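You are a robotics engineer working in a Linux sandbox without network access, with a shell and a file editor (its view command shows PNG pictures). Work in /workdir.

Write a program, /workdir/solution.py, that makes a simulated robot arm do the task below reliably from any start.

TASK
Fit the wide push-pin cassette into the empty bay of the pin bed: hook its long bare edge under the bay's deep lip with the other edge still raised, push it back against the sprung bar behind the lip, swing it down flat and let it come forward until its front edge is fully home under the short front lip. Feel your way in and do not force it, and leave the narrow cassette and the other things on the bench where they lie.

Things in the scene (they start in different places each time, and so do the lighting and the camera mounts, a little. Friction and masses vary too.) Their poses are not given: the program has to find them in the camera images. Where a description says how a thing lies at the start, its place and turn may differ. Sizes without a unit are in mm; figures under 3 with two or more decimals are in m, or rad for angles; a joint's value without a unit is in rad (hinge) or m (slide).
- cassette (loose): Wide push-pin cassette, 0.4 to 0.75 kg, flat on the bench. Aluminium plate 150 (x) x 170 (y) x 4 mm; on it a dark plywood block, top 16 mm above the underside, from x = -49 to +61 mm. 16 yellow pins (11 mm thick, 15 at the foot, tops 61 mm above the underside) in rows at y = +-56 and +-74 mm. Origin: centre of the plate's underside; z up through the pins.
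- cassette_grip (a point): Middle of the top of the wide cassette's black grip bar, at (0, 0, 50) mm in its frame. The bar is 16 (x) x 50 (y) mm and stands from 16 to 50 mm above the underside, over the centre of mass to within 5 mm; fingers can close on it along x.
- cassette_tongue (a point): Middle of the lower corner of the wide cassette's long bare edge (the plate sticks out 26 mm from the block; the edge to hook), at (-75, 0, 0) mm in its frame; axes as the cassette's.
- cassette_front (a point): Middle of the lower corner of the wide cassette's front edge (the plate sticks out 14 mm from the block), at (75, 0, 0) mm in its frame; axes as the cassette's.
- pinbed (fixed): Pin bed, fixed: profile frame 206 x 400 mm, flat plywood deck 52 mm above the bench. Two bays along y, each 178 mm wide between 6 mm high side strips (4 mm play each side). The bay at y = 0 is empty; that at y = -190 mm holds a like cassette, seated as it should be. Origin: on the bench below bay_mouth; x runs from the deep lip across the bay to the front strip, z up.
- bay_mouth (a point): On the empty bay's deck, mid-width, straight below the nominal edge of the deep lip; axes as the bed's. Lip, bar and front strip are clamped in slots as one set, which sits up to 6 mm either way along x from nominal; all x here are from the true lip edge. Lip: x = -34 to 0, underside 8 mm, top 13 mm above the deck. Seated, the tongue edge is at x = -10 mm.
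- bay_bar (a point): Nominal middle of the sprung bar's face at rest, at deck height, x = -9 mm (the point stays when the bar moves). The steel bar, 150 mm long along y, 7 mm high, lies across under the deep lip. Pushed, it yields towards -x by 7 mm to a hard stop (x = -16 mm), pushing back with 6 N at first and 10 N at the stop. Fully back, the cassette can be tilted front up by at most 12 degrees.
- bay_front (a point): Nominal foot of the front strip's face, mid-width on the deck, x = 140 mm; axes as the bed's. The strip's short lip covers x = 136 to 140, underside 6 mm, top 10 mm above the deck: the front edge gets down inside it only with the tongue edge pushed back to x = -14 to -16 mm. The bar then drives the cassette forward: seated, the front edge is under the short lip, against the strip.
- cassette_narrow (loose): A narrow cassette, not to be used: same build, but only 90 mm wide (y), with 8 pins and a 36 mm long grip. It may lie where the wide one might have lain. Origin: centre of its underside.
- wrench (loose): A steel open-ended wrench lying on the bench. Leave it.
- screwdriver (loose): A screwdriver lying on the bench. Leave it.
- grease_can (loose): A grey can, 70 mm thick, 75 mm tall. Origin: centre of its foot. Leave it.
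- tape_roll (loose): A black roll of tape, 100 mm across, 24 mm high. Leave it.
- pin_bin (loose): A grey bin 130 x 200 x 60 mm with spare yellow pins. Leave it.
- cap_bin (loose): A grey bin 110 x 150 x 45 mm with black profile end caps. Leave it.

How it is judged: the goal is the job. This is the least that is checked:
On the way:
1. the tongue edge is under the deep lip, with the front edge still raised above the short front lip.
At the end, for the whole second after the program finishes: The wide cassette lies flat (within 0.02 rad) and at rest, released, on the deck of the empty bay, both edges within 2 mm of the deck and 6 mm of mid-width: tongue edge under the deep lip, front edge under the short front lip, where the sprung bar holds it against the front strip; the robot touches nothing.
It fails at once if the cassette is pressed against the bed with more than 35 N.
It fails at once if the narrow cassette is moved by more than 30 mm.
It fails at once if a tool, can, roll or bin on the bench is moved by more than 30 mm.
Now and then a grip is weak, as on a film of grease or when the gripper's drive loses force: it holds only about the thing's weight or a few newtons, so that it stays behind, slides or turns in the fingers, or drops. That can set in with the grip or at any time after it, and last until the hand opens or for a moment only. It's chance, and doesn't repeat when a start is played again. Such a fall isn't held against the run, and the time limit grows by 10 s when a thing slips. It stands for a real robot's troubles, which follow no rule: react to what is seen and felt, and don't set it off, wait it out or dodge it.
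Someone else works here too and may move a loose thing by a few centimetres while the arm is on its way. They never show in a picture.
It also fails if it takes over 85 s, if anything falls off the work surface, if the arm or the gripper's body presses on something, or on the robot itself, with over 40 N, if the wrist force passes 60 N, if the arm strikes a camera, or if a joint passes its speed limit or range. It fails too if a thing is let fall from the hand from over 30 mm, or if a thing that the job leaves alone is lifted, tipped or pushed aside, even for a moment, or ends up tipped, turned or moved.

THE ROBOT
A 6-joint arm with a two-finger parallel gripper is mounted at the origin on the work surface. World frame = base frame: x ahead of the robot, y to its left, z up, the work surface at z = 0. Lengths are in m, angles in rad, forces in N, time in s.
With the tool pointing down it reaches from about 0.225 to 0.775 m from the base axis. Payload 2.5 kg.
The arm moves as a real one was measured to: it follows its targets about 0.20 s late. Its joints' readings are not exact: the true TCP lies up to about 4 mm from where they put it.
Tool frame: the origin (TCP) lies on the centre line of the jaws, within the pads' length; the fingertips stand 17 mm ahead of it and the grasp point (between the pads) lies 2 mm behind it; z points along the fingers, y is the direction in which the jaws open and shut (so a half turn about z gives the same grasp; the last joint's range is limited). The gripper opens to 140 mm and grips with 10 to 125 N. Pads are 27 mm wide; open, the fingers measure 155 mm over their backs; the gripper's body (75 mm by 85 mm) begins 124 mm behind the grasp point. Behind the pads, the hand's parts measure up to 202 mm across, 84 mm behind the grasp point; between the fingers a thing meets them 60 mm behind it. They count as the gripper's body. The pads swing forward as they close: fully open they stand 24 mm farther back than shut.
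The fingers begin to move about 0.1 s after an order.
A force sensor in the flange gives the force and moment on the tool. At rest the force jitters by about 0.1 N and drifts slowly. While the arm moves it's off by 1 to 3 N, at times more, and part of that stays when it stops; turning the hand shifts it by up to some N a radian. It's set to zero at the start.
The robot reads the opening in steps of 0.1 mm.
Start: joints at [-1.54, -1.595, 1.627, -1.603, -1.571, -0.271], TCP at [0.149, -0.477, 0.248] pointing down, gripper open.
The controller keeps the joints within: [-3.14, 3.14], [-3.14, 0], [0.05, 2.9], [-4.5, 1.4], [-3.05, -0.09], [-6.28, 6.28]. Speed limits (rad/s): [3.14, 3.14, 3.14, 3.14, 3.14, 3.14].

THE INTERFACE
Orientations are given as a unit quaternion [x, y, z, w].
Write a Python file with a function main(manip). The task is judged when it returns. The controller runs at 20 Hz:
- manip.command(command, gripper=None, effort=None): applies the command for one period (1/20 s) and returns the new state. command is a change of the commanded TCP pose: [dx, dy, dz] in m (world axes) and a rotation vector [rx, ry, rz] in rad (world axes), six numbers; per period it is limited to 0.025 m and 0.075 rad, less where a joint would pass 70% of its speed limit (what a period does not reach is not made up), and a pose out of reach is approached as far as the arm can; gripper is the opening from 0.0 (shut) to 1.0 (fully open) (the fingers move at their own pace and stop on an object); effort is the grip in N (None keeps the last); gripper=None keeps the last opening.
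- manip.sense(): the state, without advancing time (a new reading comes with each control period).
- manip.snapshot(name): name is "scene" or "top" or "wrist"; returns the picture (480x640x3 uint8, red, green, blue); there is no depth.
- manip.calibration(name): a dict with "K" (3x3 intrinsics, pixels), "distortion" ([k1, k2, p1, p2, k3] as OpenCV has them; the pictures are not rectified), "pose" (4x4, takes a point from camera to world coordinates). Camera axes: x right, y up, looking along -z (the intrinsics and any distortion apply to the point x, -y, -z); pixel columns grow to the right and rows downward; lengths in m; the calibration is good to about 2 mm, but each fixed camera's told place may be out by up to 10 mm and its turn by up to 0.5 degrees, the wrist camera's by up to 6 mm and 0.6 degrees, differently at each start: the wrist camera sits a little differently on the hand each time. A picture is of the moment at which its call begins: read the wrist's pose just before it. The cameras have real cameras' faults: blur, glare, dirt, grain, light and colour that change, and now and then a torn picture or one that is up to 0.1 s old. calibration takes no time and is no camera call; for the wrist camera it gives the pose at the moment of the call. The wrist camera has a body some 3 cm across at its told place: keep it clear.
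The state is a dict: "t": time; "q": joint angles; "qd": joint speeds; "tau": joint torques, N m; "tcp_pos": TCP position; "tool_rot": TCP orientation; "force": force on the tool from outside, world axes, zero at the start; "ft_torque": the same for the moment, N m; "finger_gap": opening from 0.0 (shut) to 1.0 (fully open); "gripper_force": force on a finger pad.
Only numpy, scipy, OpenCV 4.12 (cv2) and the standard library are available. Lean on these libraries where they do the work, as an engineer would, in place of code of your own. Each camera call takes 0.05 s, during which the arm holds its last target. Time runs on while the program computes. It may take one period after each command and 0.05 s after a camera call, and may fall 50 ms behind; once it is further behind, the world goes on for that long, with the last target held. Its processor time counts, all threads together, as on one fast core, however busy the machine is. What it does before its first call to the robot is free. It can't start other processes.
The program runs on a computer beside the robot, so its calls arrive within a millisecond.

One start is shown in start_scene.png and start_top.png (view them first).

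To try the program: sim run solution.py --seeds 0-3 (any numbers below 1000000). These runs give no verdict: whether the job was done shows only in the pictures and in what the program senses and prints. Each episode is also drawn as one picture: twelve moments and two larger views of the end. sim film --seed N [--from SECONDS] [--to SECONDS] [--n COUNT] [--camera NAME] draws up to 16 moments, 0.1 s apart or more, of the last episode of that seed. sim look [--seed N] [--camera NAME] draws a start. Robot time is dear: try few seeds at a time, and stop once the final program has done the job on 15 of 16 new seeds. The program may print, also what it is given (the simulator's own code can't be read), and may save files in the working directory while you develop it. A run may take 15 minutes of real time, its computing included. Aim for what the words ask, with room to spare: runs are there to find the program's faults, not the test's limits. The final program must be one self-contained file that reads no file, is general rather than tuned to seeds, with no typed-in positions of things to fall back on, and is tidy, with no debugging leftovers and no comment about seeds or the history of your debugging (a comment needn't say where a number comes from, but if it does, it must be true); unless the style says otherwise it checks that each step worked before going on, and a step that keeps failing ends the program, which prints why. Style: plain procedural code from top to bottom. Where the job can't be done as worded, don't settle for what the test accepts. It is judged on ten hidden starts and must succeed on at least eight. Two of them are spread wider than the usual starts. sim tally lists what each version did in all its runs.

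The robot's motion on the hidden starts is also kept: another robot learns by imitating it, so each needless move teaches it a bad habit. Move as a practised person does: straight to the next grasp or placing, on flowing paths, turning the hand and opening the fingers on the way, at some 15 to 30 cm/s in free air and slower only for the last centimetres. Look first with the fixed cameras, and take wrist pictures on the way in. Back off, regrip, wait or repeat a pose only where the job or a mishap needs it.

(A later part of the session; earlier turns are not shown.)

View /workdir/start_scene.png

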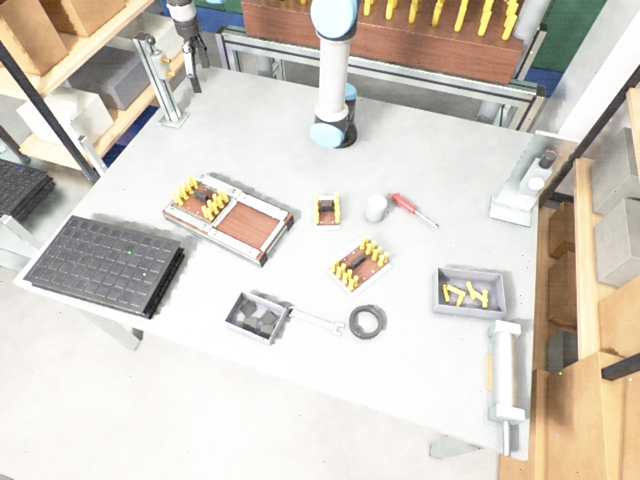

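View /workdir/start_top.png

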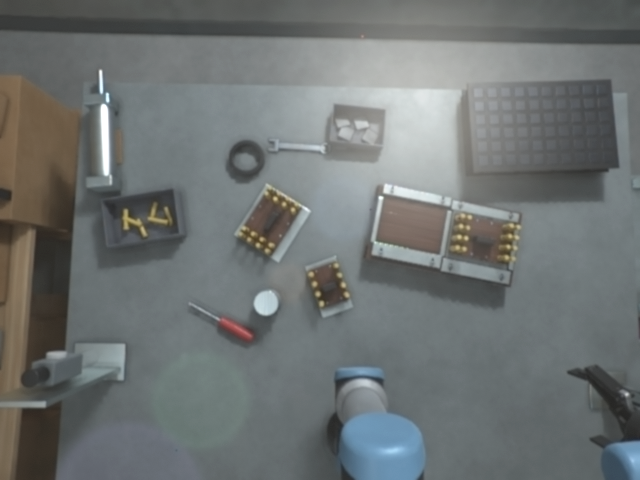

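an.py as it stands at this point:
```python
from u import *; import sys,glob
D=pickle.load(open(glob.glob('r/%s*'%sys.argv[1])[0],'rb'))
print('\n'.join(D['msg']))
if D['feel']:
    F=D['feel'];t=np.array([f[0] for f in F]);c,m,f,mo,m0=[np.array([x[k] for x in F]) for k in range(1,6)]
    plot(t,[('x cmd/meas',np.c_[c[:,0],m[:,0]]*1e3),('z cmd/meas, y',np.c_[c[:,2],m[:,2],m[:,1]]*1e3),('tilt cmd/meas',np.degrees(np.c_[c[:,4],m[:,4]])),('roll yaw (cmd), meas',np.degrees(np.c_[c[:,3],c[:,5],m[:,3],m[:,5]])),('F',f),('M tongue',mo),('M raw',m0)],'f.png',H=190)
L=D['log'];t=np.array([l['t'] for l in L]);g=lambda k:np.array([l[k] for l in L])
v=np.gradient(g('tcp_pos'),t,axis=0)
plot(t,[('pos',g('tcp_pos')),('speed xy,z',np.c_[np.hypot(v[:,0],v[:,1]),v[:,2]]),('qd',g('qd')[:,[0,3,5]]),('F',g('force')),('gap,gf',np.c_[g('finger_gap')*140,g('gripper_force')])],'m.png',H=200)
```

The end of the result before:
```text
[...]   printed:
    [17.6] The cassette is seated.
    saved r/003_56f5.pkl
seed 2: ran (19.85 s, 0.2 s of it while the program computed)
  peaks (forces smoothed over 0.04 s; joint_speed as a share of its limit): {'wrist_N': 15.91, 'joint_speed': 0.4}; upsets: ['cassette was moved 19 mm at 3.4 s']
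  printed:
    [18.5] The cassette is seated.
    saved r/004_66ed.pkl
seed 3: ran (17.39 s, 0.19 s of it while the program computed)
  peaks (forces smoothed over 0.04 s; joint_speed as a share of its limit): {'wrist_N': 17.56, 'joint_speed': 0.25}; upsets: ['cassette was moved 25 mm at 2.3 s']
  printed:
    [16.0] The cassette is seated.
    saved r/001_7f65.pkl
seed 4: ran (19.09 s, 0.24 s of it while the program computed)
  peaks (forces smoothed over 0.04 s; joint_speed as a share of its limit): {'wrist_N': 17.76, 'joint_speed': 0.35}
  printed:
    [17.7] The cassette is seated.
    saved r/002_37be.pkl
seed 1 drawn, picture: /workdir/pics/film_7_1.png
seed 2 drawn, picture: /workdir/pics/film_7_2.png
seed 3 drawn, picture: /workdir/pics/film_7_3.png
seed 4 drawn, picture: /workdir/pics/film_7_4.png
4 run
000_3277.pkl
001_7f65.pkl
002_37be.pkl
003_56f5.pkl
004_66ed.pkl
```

```bash
cd /workdir; for k in 002 003 004 001; do echo == $k; python3 an.py $k; done
```

View /workdir/f.png

View /workdir/m.png

View /workdir/pics/film_7_2.png

```text
== 002
0.00 survey 0.84628844 [0.8, 0.67, 0.55, 0.4]
0.00 [528.18, 150.63, 0.0, 0.0, 0.0, 152.29] [507.25, -214.96, 52.0, 0.0, 0.0, -10.02]
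2.99 sight 0.821 [534.11, 146.36, -8.11, 0.03, 0.01, 153.05] 0.18666859
3.24 sight 0.955 [534.23, 145.88, -6.71, -0.0, 0.01, 153.03] 0.17720966
3.49 sight 0.983 [534.5, 145.97, -7.17, -0.03, -0.0, 153.16] 0.18056862
3.74 sight 0.954 [534.5, 146.06, -7.27, -0.04, 0.01, 153.13] 0.17617843
3.99 sight 0.958 [534.28, 146.01, -6.93, -0.07, -0.0, 153.14] 0.17705828
4.79 grip 0.945 [0.09, -0.0, 39.49, -179.99, 0.0, 90.0] [-0.02, -0.01, 47.85, -179.96, 0.01, 89.72] 0.012
5.14 watch 0.955 [-0.11, 0.13, 0.13, 0.16, 0.0, 0.47]
5.39 watch 0.983 [-0.29, 0.29, 0.22, 0.28, 0.09, 0.4]
5.64 watch 0.989 [-0.23, 0.26, 0.17, 0.28, 0.05, 0.41]
6.09 watch 0.994 [-0.11, -0.13, 0.37, -0.11, -0.03, 0.39]
6.54 watch 1.000 [-0.06, 0.04, -0.14, 0.13, -0.02, 0.35]
6.99 watch 1.000 [-0.32, 0.21, -0.29, 0.31, 0.12, 0.23]
7.44 watch 0.994 [-0.44, 0.02, 0.04, 0.06, 0.2, 0.12]
7.89 watch 0.994 [-0.42, 0.26, 0.32, 0.27, 0.23, 0.12]
8.14 watch 0.994 [-0.49, -0.0, 0.53, -0.02, 0.33, 0.19]
8.39 watch 1.000 [-0.38, 0.17, 0.53, 0.12, 0.28, 0.2]
8.39 bay 29 28 1 [514.55, -221.67, 52.0, 0.0, 0.0, -9.52]
8.64 watch 0.983 [-0.31, 0.33, 0.54, 0.26, 0.22, 0.21]
8.64 bay 35 31 4 [514.56, -221.64, 52.0, 0.0, 0.0, -9.56]
8.89 watch 0.989 [-0.3, 0.29, 0.54, 0.22, 0.2, 0.24]
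8.89 bay 64 34 30 [514.61, -221.02, 52.01, -0.0, -0.0, -9.26]
9.14 watch 0.989 [-0.3, 0.38, 0.5, 0.3, 0.2, 0.24]
9.14 bay 66 36 30 [514.5, -220.96, 52.01, -0.0, -0.0, -9.19]
9.34 watch 0.983 [-0.28, 0.31, 0.52, 0.23, 0.2, 0.25]
9.64 watch 0.983 [-0.31, 0.36, 0.5, 0.27, 0.2, 0.24]
10.89 touch [0.4 1.5 3.6] [ 6.500e+00  3.000e-01  3.000e-01  9.000e-01  1.185e+02 -1.000e-01]
10.89 watch 0.977 [-0.52, 0.26, 0.18, 0.13, 0.4, 0.15]
10.89 touched [ 6.6e+00  3.0e-01  1.2e+00  0.0e+00  1.2e+02 -1.0e-01] 0.000
13.19 stop [14.5  0.1  1.1] [-1.60e+01  1.00e-01  1.40e+00  1.00e-01  1.24e+02  4.00e-01]
15.79 swung [11.5  2.1  6.7] 3.465 [-16.    0.2   1.6   0.  -18.1   0.4]
17.74 sight 0.877 [580.33, -231.81, 54.5, -0.2, -0.7, -9.01] 0.21111052
17.74 seated? [-8.3 -0.4  1.6 -3.4 12.1  3.2]
17.74 PRINT The cassette is seated.
== 003
0.00 survey 0.89375114 [0.85, 0.54, 0.4]
0.00 [472.91, 389.22, 0.0, 0.0, 0.0, -75.0] [410.05, -88.68, 52.0, 0.0, 0.0, 10.26]
3.74 sight 0.868 [478.43, 378.37, 2.51, -0.05, 0.0, -73.79] 0.09055822
3.99 sight 0.992 [478.27, 377.66, -0.86, -0.05, 0.05, -73.97] 0.15286241
4.24 sight 0.974 [478.19, 377.58, -1.38, -0.08, 0.06, -74.09] 0.15413128
4.49 sight 0.963 [478.23, 377.5, -1.74, -0.14, 0.02, -74.26] 0.1651426
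4.74 sight 0.940 [478.3, 377.63, -2.02, -0.14, 0.02, -74.29] 0.16838098
5.44 grip 0.977 [-0.27, -0.0, 39.66, 179.95, -0.0, 90.0] [0.25, -3.93, 42.31, 179.91, 0.04, 89.66] 0.012
5.79 watch 0.972 [-0.1, -0.42, 0.44, -0.55, -0.04, 0.31]
6.04 watch 0.994 [-0.31, -0.27, 0.26, -0.41, 0.07, 0.26]
6.29 watch 0.994 [-0.31, -0.29, 0.26, -0.45, 0.07, 0.26]
6.74 watch 1.000 [-0.4, -0.3, -0.02, -0.41, 0.13, 0.22]
7.19 watch 1.000 [-0.45, -0.39, -0.11, -0.45, 0.07, 0.15]
7.64 watch 0.994 [-0.71, -0.32, -0.0, -0.37, 0.17, 0.07]
8.09 watch 0.892 [-0.8, -0.28, -0.2, -0.33, 0.18, 0.06]
8.34 watch 0.949 [-0.77, -0.2, -0.35, -0.21, 0.18, 0.1]
8.34 bay 53 31 6 [415.82, -108.23, 52.0, 0.0, 0.0, 10.49]
8.59 watch 0.949 [-0.75, -0.21, -0.39, -0.23, 0.17, 0.1]
8.59 bay 65 36 6 [415.69, -108.56, 52.0, -0.0, 0.0, 10.46]
8.84 watch 0.972 [-0.78, -0.22, -0.44, -0.24, 0.2, 0.09]
8.84 bay 98 42 30 [415.6, -108.54, 52.01, -0.0, -0.0, 10.5]
9.04 watch 0.972 [-0.76, -0.21, -0.4, -0.23, 0.17, 0.1]
9.34 watch 0.960 [-0.77, -0.2, -0.5, -0.21, 0.17, 0.09]
10.59 touch [0.3 0.9 3.7] [ 6.800e+00  2.000e-01  6.000e-01  6.000e-01  1.192e+02 -1.000e-01]
10.59 watch 0.910 [-0.96, -0.14, -0.57, -0.17, 0.42, 0.02]
10.59 touched [  6.8   0.2   1.5   0.  120.   -0. ] 0.000
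12.94 stop [14.8  1.1  0.7] [-16.7   0.2   1.8   0.2 124.1   0.5]
15.64 swung [12.1  2.7  8.5] 3.707 [-16.6   0.1   1.9  -0.2 -20.9  -0.2]
17.59 sight 0.926 [479.13, -97.57, 53.49, -0.45, 0.68, 10.65] 0.13187987
17.59 seated? [-10.5  -1.    2.4  -7.8 -11.9   2.7]
17.59 PRINT The cassette is seated.
== 004
0.00 survey 0.9069028 [0.8, 0.54, 0.49]
0.00 [413.76, 335.15, 0.0, 0.0, 0.0, -75.0] [362.79, -346.59, 52.0, 0.0, 0.0, -9.45]
3.35 sight 0.930 [402.35, 326.01, -0.54, -0.06, 0.03, -74.26] 0.052908365
3.60 sight 0.937 [397.03, 344.42, -0.23, -0.09, 0.06, -74.21] 0.012383199
3.85 sight 0.927 [396.93, 344.59, -1.71, -0.05, 0.03, -74.08] 0.03874904
4.10 sight 0.886 [397.0, 344.53, -1.94, -0.02, -0.04, -74.25] 0.071797885
4.35 sight 0.801 [396.92, 345.01, -5.0, 0.06, -0.05, -74.43] 0.10203454
4.60 sight 0.883 [396.76, 344.99, -2.93, -0.05, -0.11, -74.4] 0.14744836
5.35 grip 0.747 [-0.18, 0.0, 39.61, 179.95, 0.0, 90.0] [0.12, 1.23, 42.13, 179.97, 0.05, 89.98] 0.012
5.70 watch 0.810 [0.18, 0.03, -0.86, 0.03, -0.21, -0.03]
5.95 watch 0.868 [-0.04, 0.08, -2.08, 0.08, -0.15, -0.24]
6.20 watch 0.918 [0.03, 0.0, -1.81, 0.02, -0.18, -0.2]
6.65 watch 1.000 [0.17, -0.04, -1.74, 0.02, -0.28, -0.17]
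7.10 watch 0.989 [0.0, -0.15, -1.39, -0.09, -0.18, -0.19]
7.55 watch 0.983 [-0.04, -0.31, -1.34, -0.18, -0.14, -0.19]
8.00 watch 0.962 [-0.14, -0.13, -1.11, 0.03, -0.06, -0.18]
8.45 watch 0.962 [-0.17, -0.07, -1.13, 0.1, -0.03, -0.17]
8.90 watch 0.973 [-0.15, -0.06, -1.38, 0.11, -0.06, -0.18]
9.15 watch 0.978 [-0.15, 0.0, -1.15, 0.15, -0.05, -0.17]
9.15 bay 52 46 6 [352.14, -352.86, 52.0, 0.0, 0.0, -9.92]
9.40 watch 0.978 [-0.15, 0.01, -1.04, 0.15, -0.05, -0.16]
9.40 bay 68 62 6 [352.35, -353.56, 52.0, 0.0, 0.0, -9.61]
9.65 watch 0.978 [-0.14, 0.03, -1.06, 0.16, -0.06, -0.15]
9.65 bay 100 70 30 [352.47, -353.28, 52.01, -0.0, -0.0, -9.53]
9.85 watch 0.978 [-0.13, 0.05, -1.12, 0.18, -0.07, -0.15]
10.15 watch 0.967 [-0.15, 0.06, -1.02, 0.19, -0.05, -0.15]
11.45 touch [0.6 0.5 4.7] [ 6.800e+00  2.000e-01  1.000e-01  7.000e-01  1.193e+02 -1.000e-01]
11.45 watch 0.934 [-0.4, 0.16, -0.96, 0.3, 0.13, -0.27]
11.45 touched [  6.8   0.2   1.1   0.  120.   -0. ] 0.000
13.85 stop [14.2  0.1  0.8] [-17.9   0.3   1.3   0.3 123.7   0.7]
16.55 swung [11.7  2.2  8.7] 4.264 [-17.9   0.1   1.5  -0.3 -21.3   0.6]
18.50 sight 0.842 [416.68, -363.63, 52.88, 0.45, -0.58, -9.36] 0.15210609
18.50 seated? [-10.    0.2   0.1   7.9  10.1   3. ]
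18.50 PRINT The cassette is seated.
== 001
0.00 survey 0.8710024 [0.78, 0.53, 0.46]
0.00 [488.38, 88.61, 0.0, 0.0, 0.0, 84.79] [492.34, -195.05, 52.0, 0.0, 0.0, 1.91]
2.74 sight 0.921 [474.19, 116.16, -0.72, 0.05, 0.0, 85.7] 0.2193735
2.99 sight 0.948 [474.37, 115.27, 0.03, 0.09, 0.06, 85.92] 0.21094576
3.24 sight 0.954 [474.46, 115.03, 0.75, 0.12, 0.03, 85.86] 0.23139775
3.49 sight 0.980 [474.53, 115.18, 0.0, 0.15, 0.0, 85.64] 0.2475135
3.74 sight 0.952 [474.61, 115.14, -0.28, 0.19, 0.01, 85.6] 0.25808904
4.54 grip 0.971 [-0.07, -0.0, 39.57, -179.98, 0.0, -90.0] [0.41, -0.17, 41.48, -179.93, 0.02, -90.03] 0.012
4.89 watch 0.965 [0.01, 0.13, 0.12, 0.28, -0.01, 0.12]
5.14 watch 0.988 [0.09, 0.1, 0.45, 0.29, -0.08, 0.14]
5.39 watch 0.983 [0.08, 0.13, 0.64, 0.35, -0.05, 0.11]
5.84 watch 0.907 [-0.12, 0.01, 0.78, 0.27, 0.03, 0.19]
6.29 watch 0.948 [-0.29, -0.2, 1.13, 0.07, 0.16, 0.23]
6.74 watch 0.942 [-0.15, -0.06, 1.02, 0.04, 0.16, 0.16]
6.99 watch 0.948 [-0.2, 0.19, 1.05, 0.25, 0.22, 0.13]
6.99 bay 123 58 54 [490.56, -189.74, 51.81, 0.01, 0.0, 1.81]
7.24 watch 0.983 [-0.21, 0.44, 1.14, 0.48, 0.23, 0.12]
7.24 bay 136 77 48 [490.25, -189.69, 51.97, 0.01, -0.0, 2.21]
7.44 watch 0.994 [-0.2, 0.4, 0.94, 0.43, 0.21, 0.14]
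7.74 watch 0.971 [-0.21, 0.57, 1.09, 0.56, 0.19, 0.15]
9.09 touch [0.5 2.3 4.4] [ 6.700e+00  4.000e-01 -4.000e-01  9.000e-01  1.189e+02 -1.000e-01]
9.09 watch 0.965 [-0.4, 0.46, 1.48, 0.35, 0.36, 0.13]
9.09 touched [ 6.100e+00  8.000e-01  2.400e+00  6.100e+00  1.138e+02 -1.000e-01] 0.003
11.49 stop [14.9 -0.1  0.9] [-18.2   0.2   2.7   6.2 118.    0.3]
14.09 swung [13.   2.8  7.3] 3.847 [-18.    0.3   2.8   6.  -19.5  -0.1]
16.04 sight 0.879 [554.55, -187.02, 53.86, 0.26, 0.65, 2.07] 0.15754978
16.04 seated? [-10.6   0.4   2.7   4.6 -11.3  -2.5]
16.04 PRINT The cassette is seated.
```

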